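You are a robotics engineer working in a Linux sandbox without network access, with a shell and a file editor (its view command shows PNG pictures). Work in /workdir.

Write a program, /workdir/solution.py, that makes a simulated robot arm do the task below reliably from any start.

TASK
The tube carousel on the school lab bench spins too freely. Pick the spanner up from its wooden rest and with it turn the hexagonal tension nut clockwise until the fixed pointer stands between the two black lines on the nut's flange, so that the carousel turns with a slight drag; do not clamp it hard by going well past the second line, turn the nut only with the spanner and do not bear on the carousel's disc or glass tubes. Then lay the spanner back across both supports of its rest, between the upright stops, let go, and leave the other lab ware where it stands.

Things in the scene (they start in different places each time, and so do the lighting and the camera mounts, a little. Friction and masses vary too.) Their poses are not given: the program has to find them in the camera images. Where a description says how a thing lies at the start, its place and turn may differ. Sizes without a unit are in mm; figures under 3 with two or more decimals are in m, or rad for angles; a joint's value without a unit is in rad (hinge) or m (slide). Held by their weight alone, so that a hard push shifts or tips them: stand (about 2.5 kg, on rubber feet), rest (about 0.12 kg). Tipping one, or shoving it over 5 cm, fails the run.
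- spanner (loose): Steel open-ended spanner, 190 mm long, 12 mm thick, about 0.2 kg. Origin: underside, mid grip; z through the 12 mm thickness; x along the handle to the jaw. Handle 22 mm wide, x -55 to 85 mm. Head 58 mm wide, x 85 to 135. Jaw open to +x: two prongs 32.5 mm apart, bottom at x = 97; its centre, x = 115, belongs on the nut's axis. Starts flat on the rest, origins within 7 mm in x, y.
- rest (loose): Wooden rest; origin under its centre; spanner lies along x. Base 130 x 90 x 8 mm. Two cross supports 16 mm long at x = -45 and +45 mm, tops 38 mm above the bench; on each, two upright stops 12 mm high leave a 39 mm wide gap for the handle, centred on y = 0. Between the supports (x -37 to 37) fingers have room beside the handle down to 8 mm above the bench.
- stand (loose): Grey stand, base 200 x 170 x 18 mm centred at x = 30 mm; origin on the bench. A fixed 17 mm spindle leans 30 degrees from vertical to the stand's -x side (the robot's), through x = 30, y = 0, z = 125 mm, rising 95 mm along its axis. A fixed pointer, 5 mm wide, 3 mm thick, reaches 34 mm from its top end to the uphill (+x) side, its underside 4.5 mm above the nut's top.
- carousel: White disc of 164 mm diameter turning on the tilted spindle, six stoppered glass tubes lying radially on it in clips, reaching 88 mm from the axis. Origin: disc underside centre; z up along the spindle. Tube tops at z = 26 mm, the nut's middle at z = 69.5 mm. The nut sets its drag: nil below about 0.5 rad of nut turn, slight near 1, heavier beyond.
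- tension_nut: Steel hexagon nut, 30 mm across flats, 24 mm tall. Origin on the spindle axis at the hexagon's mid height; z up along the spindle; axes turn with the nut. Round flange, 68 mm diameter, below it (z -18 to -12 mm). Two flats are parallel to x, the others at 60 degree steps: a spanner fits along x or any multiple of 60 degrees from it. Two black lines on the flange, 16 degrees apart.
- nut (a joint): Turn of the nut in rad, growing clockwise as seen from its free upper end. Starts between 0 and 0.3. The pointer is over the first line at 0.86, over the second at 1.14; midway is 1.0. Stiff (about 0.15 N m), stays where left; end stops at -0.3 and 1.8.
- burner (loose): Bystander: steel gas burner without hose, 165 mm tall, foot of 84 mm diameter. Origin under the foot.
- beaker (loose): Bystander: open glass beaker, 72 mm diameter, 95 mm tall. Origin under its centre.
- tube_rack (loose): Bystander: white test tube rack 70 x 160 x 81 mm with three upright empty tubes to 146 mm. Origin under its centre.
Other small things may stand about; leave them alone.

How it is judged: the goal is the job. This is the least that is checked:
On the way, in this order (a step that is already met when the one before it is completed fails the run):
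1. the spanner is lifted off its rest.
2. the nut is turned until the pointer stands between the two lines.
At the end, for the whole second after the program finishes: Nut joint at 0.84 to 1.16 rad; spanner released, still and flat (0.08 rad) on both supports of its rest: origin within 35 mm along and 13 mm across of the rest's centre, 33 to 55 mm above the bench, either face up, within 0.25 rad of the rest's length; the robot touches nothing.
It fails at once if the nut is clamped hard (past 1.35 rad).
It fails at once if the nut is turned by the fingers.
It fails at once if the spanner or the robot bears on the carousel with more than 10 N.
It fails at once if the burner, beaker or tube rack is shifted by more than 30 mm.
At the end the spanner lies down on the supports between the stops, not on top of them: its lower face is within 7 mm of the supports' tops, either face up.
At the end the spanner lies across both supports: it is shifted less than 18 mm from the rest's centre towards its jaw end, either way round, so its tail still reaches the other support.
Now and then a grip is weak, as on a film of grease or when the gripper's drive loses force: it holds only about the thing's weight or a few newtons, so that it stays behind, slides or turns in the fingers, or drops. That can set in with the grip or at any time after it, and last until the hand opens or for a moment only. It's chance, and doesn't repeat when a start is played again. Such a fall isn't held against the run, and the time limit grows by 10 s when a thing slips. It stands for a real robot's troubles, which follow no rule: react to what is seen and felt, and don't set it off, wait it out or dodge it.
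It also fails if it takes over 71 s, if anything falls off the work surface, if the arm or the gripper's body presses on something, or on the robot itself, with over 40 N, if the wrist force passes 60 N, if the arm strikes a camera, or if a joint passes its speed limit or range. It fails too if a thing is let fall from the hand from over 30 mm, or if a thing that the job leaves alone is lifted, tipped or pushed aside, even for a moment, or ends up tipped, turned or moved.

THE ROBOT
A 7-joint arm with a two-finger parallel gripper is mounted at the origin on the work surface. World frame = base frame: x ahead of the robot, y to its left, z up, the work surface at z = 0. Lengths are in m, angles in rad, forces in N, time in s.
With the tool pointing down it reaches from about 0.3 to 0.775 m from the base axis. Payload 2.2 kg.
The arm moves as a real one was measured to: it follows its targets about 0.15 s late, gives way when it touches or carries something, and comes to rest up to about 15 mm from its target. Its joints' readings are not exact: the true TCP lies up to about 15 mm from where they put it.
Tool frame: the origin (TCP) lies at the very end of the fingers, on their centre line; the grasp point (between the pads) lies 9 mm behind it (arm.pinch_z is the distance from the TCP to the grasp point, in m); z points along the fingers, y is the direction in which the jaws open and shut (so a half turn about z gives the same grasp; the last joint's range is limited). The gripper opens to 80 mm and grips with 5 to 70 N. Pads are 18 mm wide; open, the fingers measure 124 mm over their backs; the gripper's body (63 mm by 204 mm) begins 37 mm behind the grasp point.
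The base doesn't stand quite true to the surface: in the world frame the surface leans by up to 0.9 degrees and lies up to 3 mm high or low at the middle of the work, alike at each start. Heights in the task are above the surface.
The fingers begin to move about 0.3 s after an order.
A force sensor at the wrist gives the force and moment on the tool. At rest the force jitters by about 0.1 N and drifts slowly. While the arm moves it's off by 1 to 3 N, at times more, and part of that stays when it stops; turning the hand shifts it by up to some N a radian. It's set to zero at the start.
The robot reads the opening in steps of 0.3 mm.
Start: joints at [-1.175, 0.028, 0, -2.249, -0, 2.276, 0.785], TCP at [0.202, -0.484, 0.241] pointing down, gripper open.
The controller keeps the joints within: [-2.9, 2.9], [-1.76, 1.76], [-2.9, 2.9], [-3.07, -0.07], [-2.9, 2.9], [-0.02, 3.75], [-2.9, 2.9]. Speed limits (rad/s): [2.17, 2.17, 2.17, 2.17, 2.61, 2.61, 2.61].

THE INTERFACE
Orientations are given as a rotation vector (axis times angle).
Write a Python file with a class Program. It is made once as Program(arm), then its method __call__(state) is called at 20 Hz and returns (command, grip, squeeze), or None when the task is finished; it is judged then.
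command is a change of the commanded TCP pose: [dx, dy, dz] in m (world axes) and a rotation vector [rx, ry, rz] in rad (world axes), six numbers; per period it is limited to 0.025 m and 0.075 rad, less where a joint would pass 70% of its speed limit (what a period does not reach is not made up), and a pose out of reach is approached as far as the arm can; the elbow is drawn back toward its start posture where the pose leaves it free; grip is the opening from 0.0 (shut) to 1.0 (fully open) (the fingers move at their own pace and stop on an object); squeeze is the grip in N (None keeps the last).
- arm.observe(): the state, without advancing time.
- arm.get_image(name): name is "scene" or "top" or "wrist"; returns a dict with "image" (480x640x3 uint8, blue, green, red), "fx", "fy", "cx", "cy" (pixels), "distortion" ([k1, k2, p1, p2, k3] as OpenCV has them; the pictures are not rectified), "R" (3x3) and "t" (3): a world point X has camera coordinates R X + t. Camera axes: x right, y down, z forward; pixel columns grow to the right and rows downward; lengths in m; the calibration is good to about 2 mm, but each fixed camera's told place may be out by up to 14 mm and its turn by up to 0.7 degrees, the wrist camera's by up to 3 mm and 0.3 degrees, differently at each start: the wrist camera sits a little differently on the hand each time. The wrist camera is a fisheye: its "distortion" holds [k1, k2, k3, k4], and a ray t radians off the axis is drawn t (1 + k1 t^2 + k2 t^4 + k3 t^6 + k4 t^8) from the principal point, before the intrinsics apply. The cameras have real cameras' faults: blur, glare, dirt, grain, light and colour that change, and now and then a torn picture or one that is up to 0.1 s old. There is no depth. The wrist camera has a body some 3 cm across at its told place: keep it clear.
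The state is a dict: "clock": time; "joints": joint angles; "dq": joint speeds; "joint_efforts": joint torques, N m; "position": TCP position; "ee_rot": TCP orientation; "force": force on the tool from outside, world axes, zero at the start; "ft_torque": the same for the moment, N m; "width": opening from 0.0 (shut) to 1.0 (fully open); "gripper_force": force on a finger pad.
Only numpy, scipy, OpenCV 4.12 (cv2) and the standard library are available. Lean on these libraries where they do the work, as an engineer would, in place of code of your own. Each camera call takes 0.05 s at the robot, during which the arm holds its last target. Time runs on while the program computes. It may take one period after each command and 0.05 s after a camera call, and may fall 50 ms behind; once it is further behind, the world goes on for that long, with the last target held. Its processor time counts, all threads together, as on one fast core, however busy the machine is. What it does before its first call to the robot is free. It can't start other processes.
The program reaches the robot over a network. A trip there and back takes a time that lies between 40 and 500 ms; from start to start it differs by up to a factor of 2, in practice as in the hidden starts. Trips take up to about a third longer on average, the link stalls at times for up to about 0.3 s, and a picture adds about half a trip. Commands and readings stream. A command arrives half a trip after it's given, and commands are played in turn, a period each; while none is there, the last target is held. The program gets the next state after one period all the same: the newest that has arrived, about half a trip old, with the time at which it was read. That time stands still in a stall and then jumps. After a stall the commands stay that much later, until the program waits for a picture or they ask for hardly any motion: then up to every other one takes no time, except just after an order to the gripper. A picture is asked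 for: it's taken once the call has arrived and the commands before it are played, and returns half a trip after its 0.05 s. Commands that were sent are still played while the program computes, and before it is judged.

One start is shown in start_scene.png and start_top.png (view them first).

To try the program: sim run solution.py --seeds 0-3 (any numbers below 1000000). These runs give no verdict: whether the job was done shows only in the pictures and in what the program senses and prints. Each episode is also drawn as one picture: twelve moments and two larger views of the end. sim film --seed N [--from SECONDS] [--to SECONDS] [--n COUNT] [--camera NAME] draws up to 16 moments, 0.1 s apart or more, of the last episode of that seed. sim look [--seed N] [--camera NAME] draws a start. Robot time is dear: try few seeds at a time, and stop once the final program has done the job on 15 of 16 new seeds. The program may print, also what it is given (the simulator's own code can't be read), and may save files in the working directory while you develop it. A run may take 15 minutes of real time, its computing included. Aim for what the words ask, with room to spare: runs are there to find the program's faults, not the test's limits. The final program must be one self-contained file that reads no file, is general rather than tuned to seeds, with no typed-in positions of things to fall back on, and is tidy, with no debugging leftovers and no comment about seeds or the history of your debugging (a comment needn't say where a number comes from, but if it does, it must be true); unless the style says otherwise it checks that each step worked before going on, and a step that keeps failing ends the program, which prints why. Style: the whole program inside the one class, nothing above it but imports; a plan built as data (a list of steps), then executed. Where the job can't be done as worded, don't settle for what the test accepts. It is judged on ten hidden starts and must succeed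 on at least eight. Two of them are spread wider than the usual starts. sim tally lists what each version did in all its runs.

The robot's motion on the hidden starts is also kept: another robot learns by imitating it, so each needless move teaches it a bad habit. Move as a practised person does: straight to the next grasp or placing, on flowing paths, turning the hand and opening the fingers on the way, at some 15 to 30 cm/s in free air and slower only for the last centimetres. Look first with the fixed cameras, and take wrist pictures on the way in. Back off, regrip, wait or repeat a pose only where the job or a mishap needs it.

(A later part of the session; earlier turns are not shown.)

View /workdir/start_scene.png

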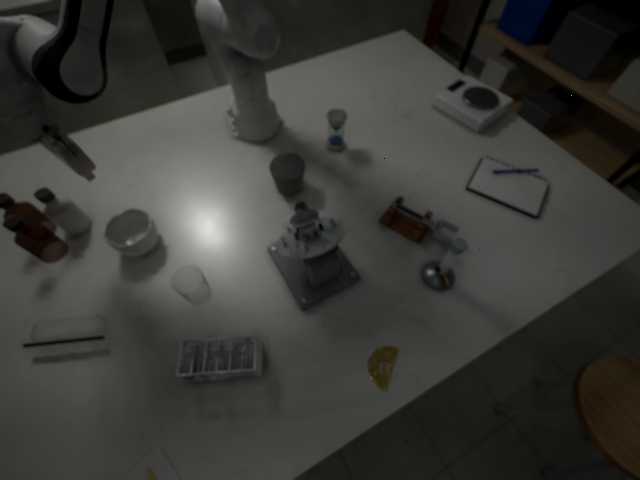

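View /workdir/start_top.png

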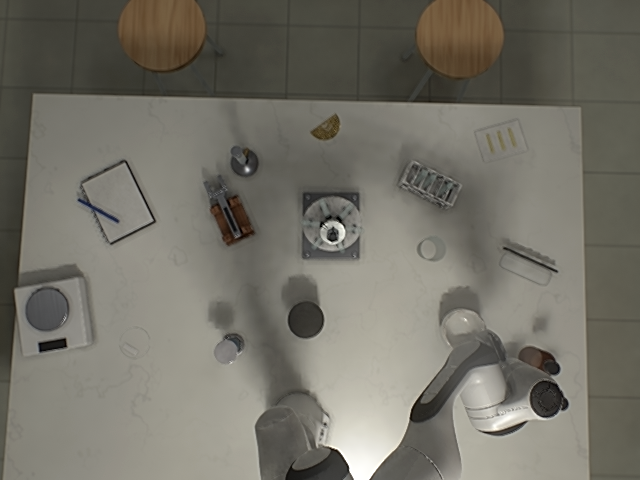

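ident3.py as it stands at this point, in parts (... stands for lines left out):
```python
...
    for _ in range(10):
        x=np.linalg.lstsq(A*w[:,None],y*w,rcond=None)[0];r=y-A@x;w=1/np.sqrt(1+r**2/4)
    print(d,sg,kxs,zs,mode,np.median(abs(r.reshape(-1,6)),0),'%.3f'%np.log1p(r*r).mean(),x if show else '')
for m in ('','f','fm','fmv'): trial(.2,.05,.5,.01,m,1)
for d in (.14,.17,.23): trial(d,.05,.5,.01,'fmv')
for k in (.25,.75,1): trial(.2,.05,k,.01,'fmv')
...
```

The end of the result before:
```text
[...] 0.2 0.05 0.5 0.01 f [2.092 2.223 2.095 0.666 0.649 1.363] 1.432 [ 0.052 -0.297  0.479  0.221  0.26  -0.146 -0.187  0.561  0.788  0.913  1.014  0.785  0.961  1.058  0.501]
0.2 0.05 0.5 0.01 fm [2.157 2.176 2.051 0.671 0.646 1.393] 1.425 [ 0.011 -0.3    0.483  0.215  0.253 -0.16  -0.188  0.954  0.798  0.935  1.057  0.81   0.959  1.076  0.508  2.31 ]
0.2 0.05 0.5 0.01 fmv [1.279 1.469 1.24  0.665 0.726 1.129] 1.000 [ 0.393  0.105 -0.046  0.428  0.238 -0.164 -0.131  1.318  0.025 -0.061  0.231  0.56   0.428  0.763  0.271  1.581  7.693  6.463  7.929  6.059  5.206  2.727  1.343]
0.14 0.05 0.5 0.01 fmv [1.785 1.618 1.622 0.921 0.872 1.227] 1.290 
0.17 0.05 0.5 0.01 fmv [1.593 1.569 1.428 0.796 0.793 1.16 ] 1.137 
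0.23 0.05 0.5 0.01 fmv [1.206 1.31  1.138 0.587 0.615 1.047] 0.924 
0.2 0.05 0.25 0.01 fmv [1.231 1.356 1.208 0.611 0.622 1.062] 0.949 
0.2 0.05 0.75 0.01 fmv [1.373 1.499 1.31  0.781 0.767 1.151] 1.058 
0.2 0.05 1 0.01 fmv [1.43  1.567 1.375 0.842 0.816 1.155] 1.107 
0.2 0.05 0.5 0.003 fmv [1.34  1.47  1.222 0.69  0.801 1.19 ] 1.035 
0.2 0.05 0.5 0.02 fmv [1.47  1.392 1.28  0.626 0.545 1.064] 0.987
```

```bash
cd /workdir; python3 - <<'E'
s=open('ident3.py').read()
s=s[:s.index("for m in (''")]+'''
for d in (.24,.26,.28,.30): trial(d,.05,.3,.015,'fm')
for sg in (.02,.08): trial(.27,sg,.3,.015,'fm')
for k in (0,.15,.6): trial(.27,.05,k,.015,'fm')
for m in ('','f','fm','fmv'): trial(.27,.05,.3,.015,m,1)
'''
open('ident3.py','w').write(s)
E
python3 ident3.py 1
```

```text
0.24 0.05 0.3 0.015 fm [2.103 1.537 1.536 0.614 0.536 1.192] 1.124 
0.26 0.05 0.3 0.015 fm [1.97  1.366 1.427 0.637 0.524 0.968] 1.049 
0.28 0.05 0.3 0.015 fm [1.82  1.566 1.48  0.665 0.51  0.855] 1.050 
0.3 0.05 0.3 0.015 fm [1.65  1.848 1.57  0.701 0.501 0.854] 1.097 
0.27 0.02 0.3 0.015 fm [1.933 1.471 1.447 0.663 0.522 0.908] 1.045 
0.27 0.08 0.3 0.015 fm [1.87  1.471 1.476 0.647 0.51  0.875] 1.041 
0.27 0.05 0 0.015 fm [1.927 1.59  1.69  0.672 0.621 0.894] 1.121 
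0.27 0.05 0.15 0.015 fm [1.784 1.516 1.394 0.694 0.533 0.897] 1.046 
0.27 0.05 0.6 0.015 fm [1.978 1.52  1.391 0.555 0.553 0.868] 1.047 
0.27 0.05 0.3 0.015  [2.938 1.941 1.166 0.83  1.211 1.486] 1.393 [ 0.494  0.027 -0.487  0.311  0.072  0.118 -0.014  0.871]
0.27 0.05 0.3 0.015 f [1.88  1.518 1.552 0.66  0.526 0.896] 1.055 [ 0.346 -0.187 -0.237  0.141  0.069 -0.116 -0.074  0.601 -0.254  0.36  -0.263  0.609  0.424  0.851  0.301]
0.27 0.05 0.3 0.015 fm [1.91  1.471 1.453 0.657 0.519 0.896] 1.042 [ 0.327 -0.161 -0.241  0.149  0.064 -0.116 -0.071  0.742 -0.217  0.33  -0.201  0.622  0.422  0.849  0.303  1.234]
0.27 0.05 0.3 0.015 fmv [1.27  1.165 1.372 0.643 0.483 0.92 ] 0.925 [ 0.374 -0.07  -0.257  0.259  0.045 -0.153 -0.057  0.222 -0.048  0.076  0.084  0.43   0.217  0.718  0.224  0.69  -2.068  1.933 -3.719  2.775  1.162  1.162  0.246]
```

```bash
cd /workdir; cat > ed.py <<'E'
import re
class Ed:
    def __init__(s): s.s=open('/workdir/solution.py').read()
    def rep(s,a,b):
        assert s.s.count(a)==1,(s.s.count(a),a); s.s=s.s.replace(a,b)
    def fn(s,name,text):
        m=re.search(r'    def %s\(.*?\n(?=\n    (def |@|# ---))'%name,s.s,re.S); assert m,name
        text=text.strip('\n'); s.s=s.s[:m.start()]+(text+'\n' if text else '')+s.s[m.end()+(0 if text else 1):]
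    def save(s): open('/workdir/solution.py','w').write(s.s)
E
python3 - <<'E'
from ed import Ed
e=Ed()
e.rep('''    ACCELERATION = 0.7                          # m/s^2
''','''    ACCELERATION, BRAKING = 0.7, 0.3            # m/s^2
''')
e.rep('''    DELAY, LAG = 0.10, 0.14                     # how late and how sluggishly readings follow commands, s
''','''    LAG = 0.165                                 # how late the arm follows, the network aside, s
''')
e.rep("PLAY = 0.17 ","PLAY = 0.20 ")
e.rep('''    # Modified Den''','''    # The arm as a spring with friction, roughly: it trails its target by friction over stiffness.
    JOINT_STIFFNESS = np.diag([40, 30, 50, 25, 35, 25, 10])
    TOOL_STIFFNESS = np.diag([375, 375, 375, 7.5, 7.5, 7.5])
    JOINT_FRICTION = np.array([0.3, 0.45, 0.2, 0.55, 0.55, 0.7, 0.32])
    # Modified Den''')
a=e.s.index("        self.sent = self.tool()");b=e.s.index("        self.overview =")
e.s=e.s[:a]+'''        self.sent = self.tool()                 # the commanded pose: the aim plus the lead and the trim
        self.aims = [(self.state["clock"], self.aim)]
        self.trip = 0.1                         # network round trip, until it is measured
        self.trim = np.zeros(6)
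        self.rubbing = np.zeros(7)              # the way each joint last moved, -1 to 1
        self.load = 0.0                         # weight carried, N
        self.speed = 0.0
        self.stalled = 0                        # periods without a new state
        self.force = np.zeros(3)
        self.free_force = None                  # reading without contact; set while contact is expected
        self.opening, self.squeeze = 1.0, self.SQUEEZE

'''+e.s[b:]
e.rep("(command, self.opening, self.SQUEEZE)","(command, self.opening, self.squeeze)")
e.rep('''        self.nut_set = False
''','''        self.turn_evidence = np.where(np.abs(self.TURNS - 0.15) < 0.18, 0.0, -100.0)
        self.nut_set = False
''')
e.rep("    TRIES = 4\n","    TURNS = np.arange(-0.3, 1.8, 0.01)          # the nut's range, rad\n    TRIES = 4\n")
e.fn('sense','''
    def sense(self, state):
        """Take in a state: trim out what the arm misses its aim by, and yield to contact."""
        elapsed = min(state["clock"] - self.state["clock"], 2 * self.PERIOD)
        self.stalled = 0 if elapsed > 0 else self.stalled + 1
        if self.stalled:
            return
        self.state = state
        self.force = 0.5 * (self.force + state["force"])
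        due = state["clock"] - self.trip - self.LAG
        while len(self.aims) > 1 and self.aims[1][0] < due - 0.2:
            self.aims.pop(0)
        earlier, expected, later = (self.aim_at(due + shift) for shift in (-0.15, 0, 0.15))
        error = self.miss(expected)
        doubt = 0.12 * self.length(self.between(earlier, later))       # the lag is not known exactly
        push = self.contact()
        free = 1 / (1 + (np.linalg.norm(push) / 2) ** 2)
        self.trim[:3] += elapsed * (2.5 * free * self.beyond(error[:3], doubt) + 0.001 * self.beyond(push, 2.5))
        self.trim[3:] += elapsed * 1.5 * free * self.beyond(error[3:], doubt / self.TURN_RADIUS)
        self.trim = self.trim.clip(np.repeat((-0.08, -0.3), 3), np.repeat((0.08, 0.3), 3))

    def aim_at(self, time):
        place = np.interp(time - self.PERIOD / 2, [stamp for stamp, _ in self.aims], range(len(self.aims)))
        before, after = self.aims[int(place)][1], self.aims[int(np.ceil(place))][1]
        return self.nudged(before, place % 1 * self.between(before, after))

    def lead(self, aim):
        """How far the target must run ahead of the aim to overcome friction and carry the load."""
        jacobian = self.kinematics(self.state["joints"])[1]
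        motion = self.damped_inverse(jacobian) @ self.between(self.aims[-1][1], aim)
        self.rubbing = (self.rubbing + (motion / 0.008).clip(-0.6, 0.6)).clip(-1, 1)
        self.load += 0.3 * ((0.0 if self.held is None else 1.9) - self.load)
        stiffness = self.JOINT_STIFFNESS + jacobian.T @ self.TOOL_STIFFNESS @ jacobian
        return jacobian @ np.linalg.solve(stiffness, self.JOINT_FRICTION * self.rubbing + self.load * jacobian[2])
''')
e.fn('command','''
    def command(self, aim):
        if self.held is not None and self.gap() < 0.009:
            raise self.Setback("the spanner has slipped out of the fingers", "search")
        change = self.between(self.sent, self.nudged(aim, self.lead(aim) + self.trim))
        change /= max(1, np.linalg.norm(change[:3]) / 0.024, np.linalg.norm(change[3:]) / 0.072)
        self.aim, self.sent = aim, self.nudged(self.sent, change)
        self.aims.append((self.state["clock"] + self.stalled * self.PERIOD, aim))
        return change
''')
e.fn('move','''
    def move(self, goal, speed, via=(), end_speed=0.0, until=None):
        return (yield from self.follow(self.curve(self.aim, goal, via), speed, end_speed, until))

    def move_jaw(self, places, speed, end_speed=0.0, limit=8.0):
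        """Take the jaw, square to the nut, along a curve whose control points are (out, up) from the nut.

        Returns True if a contact force over the limit stopped it."""
        jaw = self.held @ self.jaw_on_spanner
        *via, goal = (self.hand_at_nut(self.nut_turn, *place) @ jaw for place in places)
        path, hand = self.curve(self.aim @ jaw, goal, [pose[:3, 3] for pose in via]), np.linalg.inv(jaw)
        return (yield from self.follow(lambda u: path(u) @ hand, speed, end_speed,
                                       lambda: np.linalg.norm(self.contact()) > limit))
''')
e.rep("1.2 * self.ACCELERATION * (marks","2 * self.BRAKING * (marks")
e.rep("ahead)) / 0.55)","ahead)) / 0.5)")
e.rep("""            braking = np""","""            if self.stalled > 1 and speed < self.FAST:
                yield self.command(self.aim)    # no fine work without fresh readings
                continue
            braking = np""")
e.rep("(self.DELAY + self.LAG)","(self.trip + self.LAG)")
e.fn('settle','''
    def settle(self, tolerance, seconds):
        return (yield from self.wait(seconds, lambda: np.linalg.norm(self.miss(self.aim)[:3]) < tolerance))
''')
e.rep('''    @staticmethod
    def at_height''','''    @staticmethod
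    def beyond(vector, band):
        """The part of a vector that exceeds a dead band."""
        return vector * max(0.0, 1 - band / (np.linalg.norm(vector) + 1e-12))

    @staticmethod
    def at_height''')
e.rep('''        self.overview = self.picture("top")
''','''        self.overview = self.picture("top")
''')
e.rep('''        view = dict(self.arm.get_image(camera))
''','''        view = dict(self.arm.get_image(camera))
        asked, self.state = self.state["clock"], self.arm.observe()
        self.picture_times.append(self.state["clock"] - asked)
        self.trip = np.clip((np.median(self.picture_times) - 0.05) / 1.5, 0.04, 0.5)
''')
e.rep("        self.trim = np.zeros(6)\n","        self.picture_times = []\n        self.trim = np.zeros(6)\n")
e.rep('''        goal = self.pose((0, 0, 0.11)) @ self.grip_pose()
''','''        self.opening = self.AJAR
        goal = self.pose((0, 0, 0.11)) @ self.grip_pose()
''')
e.fn('grasp','''
    def grasp(self):
        yield from self.move(self.grip_pose(0.04), 2 * self.CAREFUL, [self.grip_pose(0.07)[:3, 3]], self.CREEP)
        view = self.picture("wrist")
        self.see_rest(view, (0.008, 0.016))
        if not self.see_spanner(view, (0.008, 0.016)):
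            raise self.Setback("the spanner is not under the hand")
        yield from self.move(self.grip_pose(), 0.8 * self.CAREFUL, [self.grip_pose(0.03)[:3, 3]])
        self.opening, self.squeeze = 0.0, self.SQUEEZE
        if self.flats is None:
            yield from self.choose_flats()
        yield from self.wait(1.5, lambda: self.gap() < 0.024 and self.state["gripper_force"] > 0.5 * self.SQUEEZE)
        if abs(self.gap() - 0.022) > 0.004:
            yield from self.open_hand()
            raise self.Setback("the fingers did not close on the handle")
        along, _, depth = (np.linalg.inv(self.tool()) @ self.spanner)[:3, 3]
        self.held = self.pose((along, 0, depth)) @ self.downward
''')
e.fn('lift','''
    def lift(self):
        yield from self.move(self.pose((0, 0, 0.035)) @ self.aim, 1.5 * self.CAREFUL, end_speed=self.CAREFUL)
        self.see_held(self.picture("wrist"), fresh=True)
''')
e.fn('carry_to_nut','''
    def carry_to_nut(self):
        goal = self.hand_at_nut(self.nut_turn, *self.OVER_NUT)
        yield from self.move(goal, self.FAST, self.arc_between(self.aim, goal), self.CREEP)
        if not self.see_nut((0.024, 0.02)):
            raise self.Setback("the wrist camera does not find the nut")
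''')
e.rep("self.hand_at_nut(self.nut_turn, 0.018, 0.065, flats)","self.hand_at_nut(self.nut_turn, *self.OVER_NUT, flats)")
e.rep("    NUT_GOAL,","    OVER_NUT = (0.024, 0.06)                    # the jaw's place (out, up) for a look at the nut, m\n    NUT_GOAL,")
e.fn('line_up','''
    def line_up(self):
        out = self.clear_of_pointer(self.nut_turn) + 0.004
        self.free_force = self.force
        if (yield from self.move_jaw([(out, 0.04), (out, 0.02), (out, 0.002), (0.036, 0.001)], self.CAREFUL)):
            yield from self.move_jaw([(out, 0.04), self.OVER_NUT], self.CAREFUL, limit=np.inf)
            raise self.Setback("the spanner met something on the way down", "carry to nut")
''')
e.fn('slide_on','''
    def slide_on(self):
        yield from self.settle(0.004, 0.4)
        self.see_nut((0.006, 0.008))
        self.free_force = self.force
        if not (yield from self.move_jaw([(0.032, 0.001)], 1.5 * self.CREEP, self.CREEP)):
            yield from self.move_jaw([(0.001, 0.001)], self.CREEP)
        yield from self.settle(0.004, 0.4)
        if not (self.see_nut((0.004, 0.004)) and self.seated()):
            yield from self.move_jaw([(0.036, 0.001)], 2 * self.CREEP, limit=25)
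            raise self.Setback("the jaw did not go on to the nut")
''')
e.fn('turn_nut','''
    def turn_nut(self):
        way = np.sign(self.NUT_GOAL - self.nut_turn)
        start, end = self.jaw_on_nut(self.aim)[1], self.NUT_GOAL + way * self.PLAY
        yield from self.follow(lambda u: self.hand_at_nut(start + u * (end - start), 0, 0.001), 1.6 * self.CAREFUL,
                               until=lambda: np.linalg.norm(self.contact()) > 20)
        yield from self.wait(0.5, lambda: way * (end - self.jaw_on_nut(self.tool())[1]) < 0.04)
        self.expect_turn(self.jaw_on_nut(self.tool())[1] - way * self.PLAY)
        self.see_nut((0.004, 0.004))
        if abs(self.nut_turn - self.NUT_GOAL) > self.NUT_TOLERANCE:
            raise self.Setback(f"the nut stands at {self.nut_turn:.2f} rad")
''')
e.fn('leave_nut','''
    def leave_nut(self):
        """Ease the jaw square to the flats, draw it off and raise it past the pointer."""
        out = self.clear_of_pointer(self.nut_turn) + 0.004
        yield from self.move_jaw([(0.003, 0.001)], 1.5 * self.CAREFUL, self.CREEP, np.inf)
        yield from self.move_jaw([(0.028, 0.001)], 0.7 * self.CAREFUL, self.CAREFUL, np.inf)
        self.free_force = None
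        yield from self.move_jaw([(out, 0.001), (out, 0.015), (out, 0.04), self.OVER_NUT], 1.2 * self.CAREFUL,
                                 0.5 * self.CAREFUL)

    def expect_turn(self, turn):
        """The nut has moved to about this turn, so what was seen of it before no longer counts."""
        self.nut_turn = turn
        self.turn_evidence = -((self.TURNS - turn) / 0.12) ** 2
''')
e.rep("def hand_at_nut(self, turn, out=0.003, up=0.001, flats=None)","def hand_at_nut(self, turn, out, up, flats=None)")
e.fn('grip_pose','''
    def grip_pose(self, up=0.0):
        along = self.GRIP_ALONG - (np.linalg.inv(self.rest) @ self.spanner)[0, 3]
        return self.spanner @ self.pose((along, 0, up - 0.004)) @ self.downward
''')
e.fn('lay_down','''
    def lay_down(self):
        yield from self.move(self.hand_at_rest(0.008), 0.8 * self.CAREFUL, [self.hand_at_rest(0.04)[:3, 3]],
                             0.6 * self.CREEP)
        self.free_force = self.force
        yield from self.move(self.hand_at_rest(-0.015), 0.6 * self.CREEP, until=lambda: self.contact()[2] > 2)
        self.aim = self.pose((0, 0, 0.003)) @ self.aim
''')
e.fn('open_hand','''
    def open_hand(self):
        self.opening, self.held = self.AJAR, None
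        yield from self.wait(1.5, lambda: self.gap() > 0.03)
        self.free_force = None
''')
e.fn('see_held','''
    def see_held(self, view, fresh=False):
        """Measure how the spanner lies in the fingers, unless it still lies as before."""
        prior, covers = view["hand"] @ self.held, self.hand_covers(view)
        if self.jaw_below_pointer(view):
            covers += [(9, self.apply(self.spindle, hull)) for layer, hull in self.stand_hulls if layer > 2]
        edges = self.seen_edges(view, prior, self.spanner_edges, self.cover_map(view, covers))
        as_before = self.fit(view, cv2.GaussianBlur(view["light"], (0, 0), 0.8), prior, edges, prior, (1e-4,) * 3)[2]
        found, _, quality = self.locate(view, view["light"], prior, self.spanner_edges, lambda T: covers,
                                        (0.005, 0.02, 0.01), (0.006, 0.008))
        if quality > (0.4 if fresh else as_before + 0.08):
            self.held = np.linalg.inv(view["hand"]) @ found

    def jaw_below_pointer(self, view):
        centre = self.jaw_on_nut(view["hand"])[0]
        return centre[2] > -0.012 and np.linalg.norm(centre) < 0.07
''')
e.rep('''        in_front = self.hand_covers(view) + [(9, self.apply(view["hand"] @ self.held, hull))
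''','''        rank = 4 if self.jaw_below_pointer(view) else 9
        in_front = self.hand_covers(view) + [(rank, self.apply(view["hand"] @ self.held, hull))
''')
e.s=e.s.replace("layer=4","layer=5").replace("(4, circle(11","(5, circle(11").replace("(4, box(0","(5, box(0")
e.rep("for layer, corners in covers:","for layer, corners in sorted(covers, key=lambda cover: cover[0]):")
e.rep('''        turn = self.read_turn(view, found, layers)
''','''        evidence = self.turn_evidence + self.read_turn(view, found, layers)
        turn = self.TURNS[np.argmax(evidence)]
''')
e.rep("self.spindle, self.nut_turn = found, turn + more","self.spindle, self.nut_turn, self.turn_evidence = found, turn + more, evidence")
e.fn('read_turn','''
    def read_turn(self, view, spindle, layers):
        """For each turn in the nut's range, how well it explains the hexagon and the two lines in a picture."""
        model = self.stand_edges[self.stand_edges[:, 9] > 0]
        edges = np.vstack([self.moved(T, model) for T in self.flat_poses(np.outer(-self.TURNS, (0, 0, 1)))])
        edges = self.silhouette(view, spindle, edges, 0.0)
        value = self.across(view, self.slopes(view["light"], 1.0, 0.03), spindle[None], edges)[0]
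        value = (np.where(edges[:, 8] > 0, value, np.abs(value)) - 0.25) * self.in_sight(view, spindle, edges, layers)
        return gaussian_filter1d(value.reshape(len(self.TURNS), -1).sum(1), 1.5)
''')
e.rep("import BPoly\n","import BPoly\nfrom scipy.ndimage import gaussian_filter1d\n")
e.save()
w=open('wrap.txt').read().replace("exp=s.expected,","sent=s.sent,").replace("give=s.give.copy(),","").replace("s.miss(s.expected)","s.miss(s.aim_at(st['clock']-s.trip-s.LAG))").replace("'flats',s.flats,'final'","'flats',s.flats,'trip %.3f'%s.trip,'final'")
open('wrap.txt','w').write(w)
E
bash run.sh 1-4; grep -h -E "NUT|!!" d/r[1-4].txt; python3 tr.py 1 3.5 23 3
```

```text
seed 1: ran (24.62 s, 0.65 s of it while the program computed)
  peaks : {'wrist_N': 18.38, 'joint_speed': 0.53}
    Step 'slide on': the jaw did not go on to the nut; going on from 'slide on'.
    Done: the nut stands at 0.97 rad and the spanner is back on its rest.
    log 8293025 flats 1 trip 0.067 final [-12.6  -2.5   1.7] [ 0.1 -0.1 -0.1]
seed 2: ran (27.19 s, 0.51 s of it while the program computed)
  peaks : {'wrist_N': 10.94, 'joint_speed': 0.56}
    Step 'let go': the spanner does not lie squarely on its rest; going on from 'grasp'.
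    Step 'grasp': the spanner is not under the hand; going on from 'grasp'.
    Step 'grasp': the spanner is not under the hand; going on from 'grasp'.
    Step 'grasp': the spanner is not under the hand; going on from 'grasp'.
    Stopped: step 'grasp' keeps failing: the spanner is not under the hand.
    log 11528265 flats 3 trip 0.086 final [ 3.7 19.8 16.7] [ 1.2  0.3 -5. ]
seed 3: ran (21.99 s, 0.42 s of it while the program computed)
  peaks : {'wrist_N': 11.12, 'joint_speed': 0.61}
    Step 'slide on': the jaw did not go on to the nut; going on from 'slide on'.
    Step 'slide on': the jaw did not go on to the nut; going on from 'slide on'.
    Step 'slide on': the jaw did not go on to the nut; going on from 'slide on'.
    Stopped: step 'slide on' keeps failing: the jaw did not go on to the nut.
    log 7525686 flats 3 trip 0.078 final [ 4.5 -3.1  0.9] [ 0.  -0.1 -0.5]
seed 4: ran (28.02 s, 0.5 s of it while the program computed)
  peaks : {'wrist_N': 10.11, 'joint_speed': 0.56}
    Step 'slide on': the jaw did not go on to the nut; going on from 'slide on'.
    Step 'turn': the nut stands at 0.93 rad; going on from 'turn'.
    Done: the nut stands at 0.97 rad and the spanner is back on its rest.
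    log 14682787 flats 3 trip 0.061 final [-0.6  0.3  1.8] [ 0.  -0.3 -1. ]
4 run
seed 4 drawn, picture: /workdir/pics/film_13_4.png
 9.50    NUT [-1.5  0.   4.8] [-0.7 -0.2 -1.5] q0.56 turn 0.266 injaw [ 22.   -2.6 -58.7] 0.117
10.82    NUT [0.7 1.1 0.7] [-0.3 -0.3  1.3] q0.60 turn 0.279 injaw [38.1  1.8  0. ] 0.288
12.18    NUT [ 0.5  0.5 -0. ] [ 0.2 -0.   0.3] q0.63 turn 0.287 injaw [28.1  2.   1.4] 0.281
12.63 !! the jaw did not go on to the nut
12.82    NUT [-1.1 -0.8 -0.2] [ 0.1 -0.1  0.1] q0.61 turn 0.288 injaw [39.   2.8 -4.1] 0.296
14.22    NUT [ 0.3  0.4 -0.1] [-0.3  0.2 -1.5] q0.53 turn 0.294 injaw [ 0.3 -0.1  4.1] 0.261
16.37    NUT [ 1.5  1.8 -0.5] [ 0.3 -0.4 -0.2] q0.59 turn 0.945 injaw [ 2.6 -0.6 -1.7] 1.195
18.28    NUT [-1.   0.1  0.3] [0.1 0.4 0.4] q0.58 turn 0.973 injaw [ 20.2   8.9 -57.1] 0.969
10.62    NUT [-0.6  3.5  0.7] [-0.2  0.2 -1.5] q0.56 turn 0.107 injaw [ 20.1 -12.9 -67.3] 0.106
11.73    NUT [1.1 1.5 4.5] [-0.6 -0.6 -0.2] q0.42 turn 0.093 injaw [38.  -2.2  5.8] 0.056
13.29    NUT [-0.6  0.4  0.8] [-0.1 -0.6 -0.7] q0.54 turn 0.083 injaw [1.9 0.8 2.2] 0.077
15.62    NUT [-1.  -3.  -0.4] [ 0.3 -0.1  0.3] q0.49 turn 0.953 injaw [-1.5  0.2 -1.4] 1.194
17.77    NUT [1.  0.6 0.1] [-0.2  0.8 -0.1] q0.54 turn 0.987 injaw [ 37.6   7.1 -55.4] 0.955
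23.30 !! the spanner does not lie squarely on its rest
23.96 !! the spanner is not under the hand
24.58 !! the spanner is not under the hand
25.23 !! the spanner is not under the hand
25.81 !! the spanner is not under the hand
10.33    NUT [-2.1  0.3  4.4] [-0.3 -0.  -1.7] q0.56 turn 0.147 injaw [ 30.9  -6.5 -61.9] 0.055
11.74    NUT [0.3 3.6 2. ] [-1.4 -0.3  2.7] q0.36 turn 0.227 injaw [38.5 -0.2  5.7] 0.168
13.16    NUT [ 0.8 -3.3  0.1] [ 1.7  0.2 -4.5] q0.49 turn 0.219 injaw [27.6  1.1  4.4] 0.138
13.66 !! the jaw did not go on to the nut
13.83    NUT [ 1.6  2.8 -0.2] [-1.6  0.5  1.2] q0.41 turn 0.182 injaw [35.6 -4.3 -1.5] 0.226
15.68    NUT [-2.5  1.5  0.2] [-0.5 -0.6  2.2] q0.41 turn 0.200 injaw [29.9 -1.9  2.5] 0.219
16.12 !! the jaw did not go on to the nut
16.33    NUT [ 0.5 -0.7 -4.2] [ 1.2  0.3 -0.4] q0.35 turn 0.200 injaw [36.4  0.1 -2. ] 0.202
17.74    NUT [ 0.2 -2.5  0.1] [ 1.2 -0.2  0.7] q0.42 turn 0.211 injaw [25.1 -1.9  1.7] 0.197
18.29 !! the jaw did not go on to the nut
18.51    NUT [-0.2  1.4 -6.4] [0.7 0.5 0.1] q0.37 turn 0.194 injaw [ 39.3  -1.4 -10.6] 0.223
20.07    NUT [ 0.3 -0.7 -1.1] [ 1.  -0.2  0.4] q0.36 turn 0.209 injaw [20.6 -4.   1.2] 0.189
20.62 !! the jaw did not go on to the nut
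10.52    NUT [ 0.3 -0.1 -2. ] [ 0.1  0.1 -0.1] q0.59 turn 0.206 injaw [ 20.7  -2.6 -73.6] 0.161
11.60    NUT [1.3 1.7 2.3] [ 0.  -0.3 -0.7] q0.43 turn 0.124 injaw [36.7 -4.2  3.1] 0.165
13.28    NUT [0.5 0.2 1.9] [-0.5  0.1  0.3] q0.40 turn 0.190 injaw [19.3  0.2  4.3] 0.120
13.83 !! the jaw did not go on to the nut
14.07    NUT [-0.1 -0.1 -0.6] [-0.1 -0.2 -0.2] q0.49 turn 0.310 injaw [36.7  1.  -0.6] 0.184
16.11    NUT [-0.3  0.   1.4] [ 0.1 -0.4 -0.8] q0.52 turn 0.309 injaw [2.6 0.6 0.9] 0.296
18.06    NUT [ 0.  -0.5 -0.3] [ 0.5 -0.   1.4] q0.50 turn 0.934 injaw [-0.6 -0.2 -0.9] 1.213
18.06 !! the nut stands at 0.93 rad
18.40    NUT [ 0.  -0.2  0.2] [0.2 0.1 0.5] q0.50 turn 0.955 injaw [-0.8 -0.3 -1. ] 1.239
20.35    NUT [-0.3 -0.4  0.3] [-0.2  0.6 -1.2] q0.55 turn 0.972 injaw [ 34.9   6.3 -51.7] 0.927
3.52 reach     z202 miss [8.  2.6 5.5] [ 0.3 -0.2  0.4] trim [ 4.3 -6.1  2.6] F [-1.5 -0.8  0.3] M [ 9 -1 -2] g49.6/0
3.67 grasp     z170 miss [  2.2   5.8 -26.9] [-0.1  0.2  0.5] trim [ 4.8 -5.7  2.8] F [-0.2 -1.1  1.2] M [6 0 0] g49.6/0
4.03 grasp     z135 miss [ 1.2  8.8 -5.3] [-0.3  0.2  0.4] trim [ 5.5 -2.8  0.1] F [-0.1 -1.   0.3] M [3 0 0] g49.6/0
4.19 grasp     z133 miss [-0.   6.3  1. ] [ 0.   0.  -0.1] trim [ 5.7 -0.9 -0.2] F [-0.5 -1.2 -1. ] M [12 -4 -3] g49.6/0
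4.34 grasp     z118 miss [-1.1 -0.9  6.8] [ 0.3  0.  -1. ] trim [ 5.6 -0.9  0.3] F [ 0.9  0.6 -1.2] M [-8  3 -1] g49.6/0
4.48 grasp     z95 miss [  0.3  -2.6 -16.9] [-0.3  0.3 -0.7] trim [ 5.5 -1.2  0.5] F [0.4 0.  0.2] M [-5  2 -1] g49.6/0
4.83 grasp     z77 miss [-1.   1.3 -2.3] [-0.3  0.1 -0.3] trim [ 5.5 -0.8 -0.8] F [ 0.2 -0.7 -0.4] M [ 2  1 -2] g49.6/0
5.00 grasp     z75 miss [-1.4  0.3  1.1] [-0.2  0.1 -0.2] trim [ 5.3 -0.7 -0.9] F [ 0.  -0.1 -1. ] M [ 1  0 -1] g49.6/0
5.14 grasp     z66 miss [-0.1  0.1  4. ] [-0.1  0.2 -0. ] trim [ 5.3 -0.7 -0.6] F [ 0.4 -0.3 -0.6] M [ 3 -1 -1] g49.6/0
5.30 grasp     z52 miss [0.4 0.2 1.4] [-0.2  0.3  0.1] trim [ 5.3 -0.7 -0.6] F [-0.1 -0.1 -0.1] M [ 2 -3 -1] g49.6/0
5.44 grasp     z42 miss [-1.3  0.5 -0.2] [-0.2  0.3  0.1] trim [ 5.3 -0.7 -0.6] F [ 0.3 -0.4  0.7] M [ 3  0 -2] g49.6/0
5.60 grasp     z39 miss [-3.3  0.9 -2.7] [-0.1  0.2  0.2] trim [ 4.3 -0.4 -1.4] F [ 0.2 -0.7  0.4] M [3 0 0] g49.6/0
5.73 grasp     z39 miss [-4.3  1.  -2.4] [0.  0.1 0.2] trim [ 3.  -0.1 -2.2] F [ 0.1 -0.6 -0.2] M [ 2  1 -1] g46.1/0
5.89 grasp     z39 miss [-4.3  0.7 -2.7] [0.2 0.1 0.3] trim [ 1.3  0.3 -3.2] F [ 0.  -0.5  0. ] M [ 3  0 -1] g31.5/0
6.04 lift      z39 miss [-4.5  1.  -2.8] [ 0.4 -0.   0.4] trim [-0.4  0.4 -4.2] F [-0.9  0.  -1.8] M [ -6 -25  -2] g21.3/60
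6.20 lift      z39 miss [-4.5  0.8 -2.8] [ 0.5 -0.   0.2] trim [-2.1  0.8 -5.3] F [ 0.1 -0.3 -0.6] M [-1 -1 -5] g21.3/60
6.35 lift      z42 miss [-5.3  0.8 -4.3] [ 0.2 -0.2 -0.4] trim [-3.3  1.  -6.1] F [-0.4 -0.7  3.9] M [  7 -12  -1] g21.3/60
6.64 carry to  z82 miss [-5.5 -1.6  5.4] [ 0.  -0.8 -0.2] trim [-4.6  0.7 -5.9] F [ 0.4 -0.2  0.3] M [ 3 -4 -1] g21.3/60
6.79 carry to  z90 miss [-0.4 -2.1  7.6] [ 0.1 -0.7 -0.1] trim [-5.1  0.3 -4.2] F [-0.9 -0.5  3.5] M [  2 -18  -1] g21.3/60
6.95 carry to  z108 miss [-0.8 -1.2 -5.6] [-0.1 -0.6 -0.3] trim [-5.1  0.2 -4.2] F [-1.5 -0.8  4. ] M [  6 -15   1] g21.3/60
7.10 carry to  z150 miss [-2.5  1.4 -6. ] [-0.1 -0.7 -0.9] trim [-5.   0.1 -4.3] F [-0.4 -2.2  2.4] M [ 16 -13   0] g21.3/60
7.24 carry to  z197 miss [-2.1 -1.1  5. ] [ 0.2 -0.9 -1.4] trim [-4.9 -0.2 -4.5] F [-0.2 -0.6  2.2] M [ 15 -18   1] g21.3/60
7.40 carry to  z239 miss [ 2.8 -4.4  6.9] [ 0.4 -0.6 -2.8] trim [-4.6 -0.7 -4.7] F [-0.6 -0.1  0.9] M [ 11 -29  -2] g21.3/60 [  23.9 -149.   -74.2] 1.49
7.54 carry to  z262 miss [ 6.1 -7.3  8.5] [ 0.4 -0.4 -3. ] trim [-3.9 -1.6 -4.3] F [-0.9 -0.5  0.6] M [  8 -34  -1] g21.3/60 [  -0.8 -130.8 -101.5] 1.36
7.70 carry to  z277 miss [ 8.3 -4.6  5.8] [ 0.1  0.2 -3.1] trim [-2.4 -2.8 -3.6] F [-0.4 -0.   1.6] M [ 13 -39  -3] g21.3/60 [ -24.2 -112.  -117.9] 1.22
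7.85 carry to  z288 miss [ 7.6 -0.5  6.5] [-0.   0.3 -3. ] trim [-0.9 -3.3 -3. ] F [-0.5 -1.9  1.7] M [ 20 -48   0] g21.3/60 [ -42.7  -93.6 -129.6] 1.09
8.00 carry to  z296 miss [6.4 1.  8.8] [-0.1  0.1 -2. ] trim [ 0.5 -3.3 -1.7] F [-0.1 -1.5  0.8] M [ 26 -54  -2] g21.3/60 [ -55.8  -74.8 -137. ] 0.96
8.15 carry to  z296 miss [4.7 2.9 6. ] [-0.3  0.1 -1.6] trim [ 1.5 -3.  -0.9] F [-0.3  0.   1.8] M [ 33 -59  -2] g21.3/60 [ -62.8  -56.  -137. ] 0.84
8.30 carry to  z294 miss [3.1 3.5 3. ] [-0.4  0.2 -1.3] trim [ 1.9 -2.8 -0.8] F [ 0.6 -2.   1.2] M [ 39 -63  -2] g21.3/60 [ -64.5  -37.8 -134.5] 0.74
8.45 carry to  z292 miss [1.2 4.4 2.2] [-0.4  0.3 -1.4] trim [ 2.2 -2.6 -0.8] F [ 0.4 -0.5  2.3] M [ 46 -63  -2] g21.3/60 [ -61.7  -21.7 -132.4] 0.64
8.60 carry to  z288 miss [0.4 4.9 3.1] [-0.3  0.3 -1.3] trim [ 2.4 -2.4 -0.7] F [ 0.6 -2.1  2.2] M [ 52 -65  -2] g21.3/60 [ -54.3   -7.9 -130.1] 0.54
8.74 carry to  z282 miss [1.5 4.6 3.4] [ 0.   0.4 -1. ] trim [ 2.6 -2.1 -0.7] F [-0.6 -1.   2. ] M [ 60 -67  -2] g21.3/60 [ -42.5    3.4 -126. ] 0.45
8.90 carry to  z271 miss [0.7 4.7 3.3] [ 0.4  1.  -1.3] trim [ 2.8 -1.8 -0.6] F [-0.9 -1.7  2.1] M [ 64 -65  -4] g21.3/60 [ -24.7   11.9 -117.6] 0.35
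9.05 carry to  z254 miss [0.5 4.9 2.2] [ 0.6  1.5 -1. ] trim [ 3.  -1.6 -0.5] F [-0.2 -0.3  2. ] M [ 68 -64  -3] g21.3/60 [  -5.4   13.2 -104.3] 0.26
9.18 carry to  z233 miss [-0.   4.9  2. ] [ 0.3  1.7 -0.8] trim [ 3.1 -1.4 -0.5] F [-0.3 -0.8  1.6] M [ 76 -71  -4] g21.3/60 [ 11.1   7.7 -88. ] 0.19
9.34 line up   z210 miss [  4.7  10.6 -13.3] [-0.6  0.1  1.1] trim [ 3.4 -0.4 -0.6] F [-1.  -1.5  2.2] M [ 80 -73  -4] g21.3/60 [ 22.5  -4.6 -54.4] 0.11
9.73 line up   z198 miss [-2.8  2.6  0.6] [-0.4 -0.   1.1] trim [ 2.7  1.1 -0.8] F [ 0.1 -0.8  1.6] M [ 79 -67  -4] g21.3/60 [ 22.1  -3.1 -53.8] 0.11
9.88 line up   z195 miss [-4.2  2.1  3. ] [-0.5 -0.3  1. ] trim [ 2.   1.4 -0.4] F [ 0.5 -0.4  0.8] M [ 72 -61  -4] g21.3/60 [ 23.5  -3.9 -52.6] 0.11
10.03 line up   z181 miss [-3.5  4.2  5.7] [-0.8 -0.6  1.1] trim [1.4 1.8 0.4] F [-0.6 -0.9  1.4] M [ 78 -72  -4] g21.3/60 [ 30.4  -8.4 -42.6] 0.13
10.18 line up   z163 miss [-1.5  6.4  2.3] [-0.9 -0.7  1.4] trim [1.2 2.7 1. ] F [ 0.1 -1.   1.1] M [ 78 -76  -3] g21.3/60 [ 35.6 -10.3 -25.9] 0.16
10.33 slide on  z147 miss [-2.4  6.2 -0.4] [-0.9 -0.5  1.7] trim [1.  3.8 1. ] F [-0.7 -0.7  2.5] M [ 77 -75  -1] g21.3/60 [35.6 -8.5 -9.2] 0.21
10.47 slide on  z139 miss [-2.8  4.9 -2.7] [-0.7 -0.3  1.4] trim [0.5 5.  0.6] F [-0.2 -1.2  2.8] M [ 78 -77  -2] g21.3/60 [33.8 -5.9  1. ] 0.24
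10.62 slide on  z140 miss [-3.   1.2 -3. ] [-0.3 -0.2  0.7] trim [-0.3  5.8 -0.3] F [-0.2 -0.8  2.6] M [ 72 -75  -2] g21.3/60 [33.  -1.7  1.9] 0.25
10.93 slide on  z143 miss [ 0.1 -3.1  0.4] [ 0.2 -0.4 -0.2] trim [-0.6  4.9 -0.5] F [-0.2 -1.1  1.8] M [ 73 -79  -3] g21.3/60 [39.4  3.5 -1.6] 0.29
11.07 slide on  z143 miss [ 0.1 -3.5  0.3] [ 0.2 -0.5 -0.3] trim [-0.5  4.1 -0.3] F [-0.6 -1.4  1.3] M [ 75 -85  -3] g21.3/60 [38.1  3.9 -1.6] 0.29
11.23 slide on  z145 miss [-0.1 -4.6 -1.2] [ 0.4 -0.6 -0.5] trim [-0.5  3.2 -0.4] F [-4.4 -1.8  2.4] M [  94 -179  -26] g21.3/60 [32.   4.8 -0.1] 0.29
11.38 slide on  z145 miss [ 4.3 -4.5 -1.8] [ 0.6 -0.3 -0.2] trim [-0.5  2.8 -0.6] F [-4.4 -1.8  0.8] M [  95 -150  -18] g21.3/60 [31.9  4.6  0.7] 0.28
11.53 slide on  z145 miss [ 8.1 -4.2 -2.2] [ 0.6  0.  -0.1] trim [-0.6  2.5 -0.7] F [-7.2 -2.2  0.8] M [  99 -200  -26] g21.3/60 [31.3  4.4  1.2] 0.28
11.68 slide on  z146 miss [11.6 -3.4 -2.5] [0.7 0.4 0.1] trim [-1.2  2.3 -0.9] F [-9.7 -2.5  0.9] M [ 105 -253  -34] g21.3/60 [30.3  3.5  1.6] 0.28
11.82 slide on  z146 miss [15.1 -2.5 -2.8] [0.7 0.7 0.2] trim [-2.2  2.1 -1. ] F [-10.9  -2.4   1. ] M [ 102 -283  -36] g21.3/60 [29.5  2.7  1.9] 0.28
11.98 slide on  z146 miss [15.5 -2.4 -2.4] [0.7 0.8 0.2] trim [-3.2  1.9 -1.2] F [-10.4  -2.1   1.4] M [  99 -272  -32] g21.3/60 [29.5  2.5  1.6] 0.28
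12.28 slide on  z147 miss [15.4 -2.1 -1.9] [0.7 0.7 0.1] trim [-4.   1.8 -1.3] F [-9.4 -1.9  2. ] M [  92 -263  -26] g21.3/60 [28.2  1.9  1. ] 0.28
12.43 slide on  z147 miss [14.6 -2.2 -1.5] [0.8 0.6 0.1] trim [-4.6  1.7 -1.3] F [-5.2 -2.3  2.3] M [  99 -181  -24] g21.3/60 [28.8  2.   0.6] 0.28
12.58 slide on  z147 miss [ 6.8 -2.5 -0. ] [0.9 0.4 0.1] trim [-3.8  1.4 -1.3] F [ 0.7 -1.   2. ] M [ 75 -67  -3] g21.3/60 [30.5  2.3 -0.8] 0.28
12.88 slide on  z144 miss [ 7.6 -1.9  3.5] [ 0.4 -0.2 -0.6] trim [-1.9  0.8 -0.8] F [-0.9 -1.1  1.8] M [ 77 -87  -4] g21.3/60 [44.4  3.  -5.2] 0.30
13.02 slide on  z144 miss [ 6.8 -2.   2.9] [ 0.4 -0.4 -0.5] trim [0.4 0.2 0.2] F [-0.9 -1.5  1.5] M [ 79 -83  -2] g21.3/60 [42.6  2.9 -4.6] 0.30
13.18 slide on  z145 miss [ 2.2 -2.   1.9] [ 0.3 -0.8 -0.2] trim [ 1.5 -0.4  0.9] F [ 0.6 -1.2  1.7] M [ 76 -77  -3] g21.3/60 [34.3  2.1 -3.3] 0.29
13.32 slide on  z145 miss [ 1.4 -1.4  0.8] [ 0.2 -1.1  0.3] trim [ 1.7 -0.6  1. ] F [-1.1 -2.1  1.5] M [ 98 -97 -20] g21.3/60 [29.3  1.3 -2.3] 0.28
13.47 slide on  z145 miss [ 0.5 -1.1 -1. ] [-0.1 -1.2  0.2] trim [ 1.8 -0.7  1. ] F [-1.  -2.   1.3] M [ 91 -84 -13] g21.3/60 [23.7  1.1 -0.5] 0.28
13.62 slide on  z146 miss [-2.  -1.  -2.5] [-0.4 -1.3  0. ] trim [ 1.5 -0.9  0.6] F [-0.5 -1.7  1.9] M [ 82 -83  -9] g21.3/60 [16.9  1.   1.1] 0.29
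13.77 slide on  z148 miss [-2.  -1.  -2.5] [-0.3 -1.  -0.1] trim [ 1.1 -1.1  0. ] F [-0.4 -1.3  2. ] M [ 78 -82  -7] g21.3/60 [12.2  0.9  1.2] 0.29
13.93 slide on  z150 miss [-1.7 -0.9 -2.6] [-0.1 -0.5 -0.1] trim [ 0.7 -1.4 -0.6] F [-0.2 -1.4  1.9] M [ 77 -80  -5] g21.3/60 [7.8 0.9 1.5] 0.29
14.07 turn      z152 miss [-4.1 -0.8 -2.4] [ 0.2  0.1 -0.1] trim [ 0.3 -1.6 -1.2] F [-0.1 -1.1  1.9] M [ 73 -77  -3] g21.3/60 [-0.4 -0.2  3.9] 0.26
14.42 turn      z154 miss [-0.3  0.2 -3.8] [ 0.  -0.1  0.2] trim [ 0.2 -1.6 -2.2] F [-1.  -1.2  2.3] M [ 72 -92  -3] g21.3/60 [-0.4 -0.5  3.6] 0.26
14.57 turn      z155 miss [-0.3 -0.1 -3.5] [ 0.  -0.   0.2] trim [ 0.1 -1.6 -2.9] F [ 0.1 -1.5  2.3] M [ 75 -76  -5] g21.3/60 [-0.3  0.1  2.5] 0.28
14.72 turn      z154 miss [ 0.1  0.6 -2.5] [-0.1  0.3  1.3] trim [-0.  -1.6 -2.9] F [-0.1 -0.9  1.6] M [ 68 -78  -3] g21.3/60 [ 0.1 -0.6  1.5] 0.34
14.88 turn      z151 miss [ 1.   1.8 -2.2] [-0.2  0.5  1.9] trim [-0.2 -1.6 -2.9] F [-0.3 -0.2  1.3] M [ 59 -83   0] g21.3/60 [ 1.1 -1.8  1.2] 0.42
15.02 turn      z149 miss [ 1.1  1.7 -1.9] [-0.1  0.4  2. ] trim [-0.3 -1.6 -2.9] F [-0.6  0.1  1.6] M [ 39 -84  -8] g21.3/60 [ 1.1 -1.7  0.9] 0.51
15.17 turn      z147 miss [ 0.8  1.9 -2. ] [-0.   0.4  2.2] trim [-0.4 -1.6 -2.9] F [-0.8 -0.3  1.9] M [ 36 -92 -12] g21.3/60 [ 0.8 -1.9  1. ] 0.60
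15.32 turn      z145 miss [ 0.6  2.1 -2.1] [0.  0.4 2.5] trim [-0.6 -1.5 -2.9] F [-0.5 -0.8  2.6] M [ 34 -94 -14] g21.3/60 [ 0.7 -2.1  1.1] 0.70
15.47 turn      z143 miss [ 0.5  2.4 -2. ] [0.  0.4 2.2] trim [-0.7 -1.5 -2.9] F [-1.  -0.6  1.8] M [ 30 -98 -16] g21.3/60 [ 0.5 -2.4  1. ] 0.80
15.62 turn      z142 miss [ 0.4  2.7 -2. ] [0.1 0.4 2.3] trim [-0.9 -1.4 -2.9] F [-1.1 -1.1  1.8] M [  25 -100  -18] g21.3/60 [ 0.5 -2.7  1. ] 0.90
15.77 turn      z142 miss [ 0.4  3.  -1.7] [0.2 0.4 3. ] trim [-1.  -1.3 -2.9] F [-0.7 -1.2  3.2] M [  23 -104  -21] g21.3/60 [ 0.5 -2.9  0.7] 0.98
15.93 turn      z142 miss [ 0.4  3.2 -1.8] [0.1 0.4 3.2] trim [-1.1 -1.2 -2.9] F [-0.3 -1.1  2. ] M [  22 -100  -23] g21.3/60 [ 0.5 -3.2  0.9] 1.06
16.07 turn      z142 miss [ 0.4  3.4 -1.7] [0.1 0.4 2.3] trim [-1.1 -0.9 -3. ] F [-1.4 -1.2  2.5] M [  23 -102  -24] g21.3/60 [ 0.5 -3.4  0.7] 1.13
16.48 slide off z143 miss [ 0.5  3.2 -1.3] [-0.   0.3 -0.6] trim [-1.1 -0.1 -3.3] F [-0.3 -3.3  2.7] M [ 54 -97 -43] g21.3/60 [ 2.6 -0.4 -1.7] 1.21
16.62 slide off z143 miss [ 0.5  3.1 -1.3] [-0.   0.3 -0.9] trim [-1.   0.2 -3.4] F [-0.2 -3.4  2.7] M [ 56 -96 -45] g21.3/60 [ 2.6 -0.4 -1.7] 1.21
16.77 slide off z143 miss [ 0.4  3.1 -0. ] [ 0.1  0.3 -1.6] trim [-1.   0.3 -3.4] F [ 0.6 -3.   4.4] M [ 45 -98 -18] g21.3/60 [ 2.6 -0.7 -2.6] 1.18
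16.92 slide off z145 miss [0.7 1.4 2.8] [ 0.6  0.3 -2.1] trim [-0.9  0.1 -3.3] F [ 1.  -4.   2.5] M [ 77 -88 -38] g21.3/60 [ 3.2  0.2 -4.8] 1.11
17.07 slide off z144 miss [0.4 0.1 3.4] [ 0.6  0.3 -2.5] trim [-0.9 -0.1 -3.3] F [ 0.2 -3.5  2.3] M [ 70 -79 -31] g21.3/60 [ 3.3  0.6 -4.8] 1.04
17.22 slide off z144 miss [ 0.4 -0.7  3.4] [ 0.3  0.2 -2.1] trim [-0.8 -0.2 -3.1] F [ 0.4 -3.2  2.2] M [ 66 -77 -29] g21.3/60 [ 3.3  0.9 -4.5] 0.99
17.38 slide off z141 miss [-1.5 -0.8  2.7] [ 0.2  0.2 -1.3] trim [-0.8 -0.3 -2.9] F [ 0.7 -2.3  1.9] M [ 56 -69 -25] g21.3/60 [ 7.8  1.  -3.7] 0.97
17.51 slide off z135 miss [ 0.1 -0.4  1.8] [-0.1  0.3 -1.3] trim [-0.9 -0.3 -2.8] F [-0.3 -1.8  2.3] M [ 41 -92 -15] g21.3/60 [18.9  0.8 -2.7] 0.97
17.68 slide off z129 miss [ 3.3 -0.3  2. ] [-0.3  0.3 -1.2] trim [-0.7 -0.4 -2.8] F [-0.7 -1.1  1.9] M [  19 -104    2] g21.3/60 [31.2  0.9 -2.9] 0.97
17.82 slide off z128 miss [ 1.5 -5.1 -9.4] [ 0.1  0.2 -1.5] trim [-0.6 -0.9 -3.9] F [-1.2 -0.7  3.2] M [  14 -116    0] g21.3/60 [38.8  6.1 -6.7] 0.97
17.97 slide off z140 miss [  2.6 -10.8  -9.4] [ 0.8 -0.1 -1.6] trim [ 0.1 -3.3 -6.1] F [-1.1 -0.1  2.7] M [   9 -115    1] g21.3/60 [ 38.7  12.4 -21.2] 0.97
18.12 carry to  z162 miss [-10.6  -4.8  16.9] [ 0.8 -0.9 -0.7] trim [ 0.3 -5.9 -7.7] F [-0.4 -0.   1.8] M [  10 -108    3] g21.3/60 [ 16.8   6.3 -64.4] 0.97
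18.49 carry to  z190 miss [-1.   1.9  7.6] [ 0.6 -0.6 -0.6] trim [-0.9 -5.8 -3.8] F [-0.8 -1.2  1.4] M [  18 -109    0] g21.3/60 [ 17.5  -0.3 -71. ] 0.97
18.65 carry to  z192 miss [2.7 2.4 2.2] [ 0.4 -0.1 -0.5] trim [-0.8 -5.4 -3. ] F [-1.8 -0.6  3. ] M [  14 -118   -1] g21.3/60 [ 18.   -0.9 -71.6] 0.96
18.80 carry to  z211 miss [ 4.6  0.1 -6.5] [ 0.3 -0.2 -0. ] trim [-0.8 -5.4 -3.1] F [-2.   0.   2.8] M [   6 -123   -1] g21.3/60 [  4.5  -0.9 -84.9] 0.97
18.94 carry to  z247 miss [-4.  -2.2 -2. ] [ 0.1 -1.   0.6] trim [-1.  -5.4 -3.1] F [-0.6  0.6  1.1] M [ -1 -97   1] g21.3/60 [ -21.5   -7.7 -109.2] 1.00
19.10 carry to  z277 miss [-9.5  1.1  4.6] [-0.3 -1.4  1.2] trim [-2.2 -5.2 -2.7] F [-0.  -0.6  1.2] M [  8 -85  -1] g21.3/60 [ -39.4  -27.4 -129.3] 1.05
19.25 carry to  z288 miss [-6.5  4.2  4.4] [-0.1 -1.2  1.4] trim [-3.6 -4.6 -2. ] F [0.2 0.4 1.3] M [  3 -89  -2] g21.3/60 [ -39.4  -47.4 -135.8] 1.11
19.39 carry to  z292 miss [-4.7  7.3  2.7] [-0.1 -1.   1.2] trim [-4.5 -3.7 -1.5] F [-0.6  0.8  1.8] M [  1 -76  -1] g21.3/60 [ -35.   -67.4 -135.8] 1.17
19.55 carry to  z292 miss [-2.1  8.3  2.2] [-0.7 -0.7  1.3] trim [-5.2 -2.5 -1. ] F [-0.6  0.1  2. ] M [ -4 -67  -1] g21.3/60 [ -23.8  -90.9 -131.7] 1.25
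19.69 carry to  z288 miss [-0.   7.   3.7] [-0.9 -0.7  1.6] trim [-5.4 -1.9 -0.6] F [-0.5  0.2  0.8] M [ -8 -51   1] g21.3/60 [  -9.  -111.3 -123.5] 1.32
19.84 carry to  z277 miss [4.  7.6 6.4] [-0.7 -0.6  1.7] trim [-5.4 -1.1 -0.1] F [0.3 0.3 1.3] M [ -4 -41  -1] g21.3/60 [  13.7 -133.  -108.6] 1.41
20.00 carry to  z253 miss [8.  7.5 7.8] [-0.2 -0.7  1.5] trim [-4.8  0.1  1. ] F [-0.2 -0.7  0.6] M [  2 -26  -1] g21.3/60
20.14 carry to  z219 miss [12.   4.1  8.2] [ 0.3 -0.2  1.4] trim [-3.5  0.9  2.2] F [-0.4 -1.7  1. ] M [ 11 -22   0] g21.3/60
20.29 carry to  z180 miss [12.7  1.8  4.1] [0.3 0.2 0.7] trim [-1.6  1.4  3.1] F [ 0.4 -1.7  2.6] M [ 12 -10   0] g21.3/60
20.44 carry to  z144 miss [12.1 -1.3 -1.7] [0.  0.4 0.2] trim [0.4 1.4 3. ] F [ 1.  -1.6  3.8] M [ 4 -7  0] g21.3/60
20.59 carry to  z117 miss [ 9.7 -3.1 -3.6] [-0.2  0.5 -0.2] trim [2.4 0.9 2.5] F [-0.   0.3  2.8] M [ 2 -2  0] g21.3/60
20.74 lay down  z99 miss [  3.7  -2.6 -15.2] [-0.4  0.7 -0.6] trim [4.  0.2 1.7] F [ 0.1 -0.2  2.7] M [ 2 -2 -1] g21.3/60
21.03 lay down  z85 miss [ 0.8 -1.4 -4.3] [-0.4  0.6 -0.5] trim [ 4.6 -0.4  0.2] F [ 0.5 -0.6  2.4] M [ 4  3 -2] g21.3/60
21.19 lay down  z83 miss [-1.3 -1.  -0.8] [-0.2  0.6 -0.5] trim [ 4.6 -0.6 -0.2] F [ 0.5 -0.5  1.8] M [ 2  2 -2] g21.3/60
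21.33 lay down  z75 miss [-2.6 -0.4  2.2] [-0.1  0.7 -0.5] trim [ 4.5 -0.6 -0.2] F [ 0.6 -0.6  1.8] M [ 3  0 -2] g21.3/60
21.49 lay down  z61 miss [-1.5 -0.2  0.6] [-0.1  0.7 -0.5] trim [ 4.5 -0.6 -0.2] F [ 0.  -0.3  2.6] M [ 2 -3 -2] g21.3/60
21.62 lay down  z50 miss [-1.3 -0.4  0.2] [-0.1  0.7 -0.4] trim [ 4.5 -0.6 -0.2] F [ 0.1 -0.   2.4] M [ 4 -1 -1] g21.3/60
21.79 let go    z38 miss [-0.4  0.2  1.6] [-0.2  0.6 -0.4] trim [ 4.3 -0.5 -0.7] F [ -8.    2.3 -21.5] M [ -73 -125   16] g21.3/60
21.94 let go    z38 miss [-1.2  0.3  6.4] [ 0.   0.3 -0.4] trim [ 3.7 -0.4 -1.9] F [ -7.    1.5 -12.8] M [ -34 -130    6] g21.3/60
22.08 let go    z38 miss [-1.3  0.4  4.3] [ 0.1  0.2 -0.3] trim [ 3.2 -0.3 -3. ] F [-2.9 -0.3 -7.4] M [  5 -51   8] g21.3/60
22.23 let go    z38 miss [-1.2  0.   3.9] [ 0.2  0.2 -0.3] trim [ 3.  -0.2 -3.4] F [ 0.8 -0.7 -0.3] M [ 7  8 -1] g25.4/0
22.38 let go    z37 miss [-1.1 -1.1  3.3] [ 0.4  0.3 -0.4] trim [ 2.7 -0.5 -2.5] F [ 0.2 -0.3 -0.1] M [3 3 1] g39.4/0
22.54 let go    z37 miss [-0.9 -0.3  1.7] [ 0.4  0.3 -0.8] trim [ 2.5 -0.7 -1.9] F [ 0.1 -0.8  0.3] M [ 6  0 -2] g49.0/0
22.68 let go    z44 miss [-4.7  0.3 -6.2] [-0.1 -0.2 -0.8] trim [ 2.3 -0.7 -2.3] F [0.5 0.  0.6] M [ 8  1 -1] g49.6/0
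22.83 let go    z66 miss [-9.9 -0.3 -6.6] [-0.2 -0.6 -0.6] trim [ 0.5 -0.7 -3.7] F [ 0.5 -0.8 -0.3] M [ 2  3 -2] g49.6/0
22.98 let go    z90 miss [-10.7   0.1  -0.2] [-0.  -0.6 -0.5] trim [-1.9 -0.7 -4.4] F [ 1.1 -0.6 -1.5] M [4 4 0] g49.6/0
```

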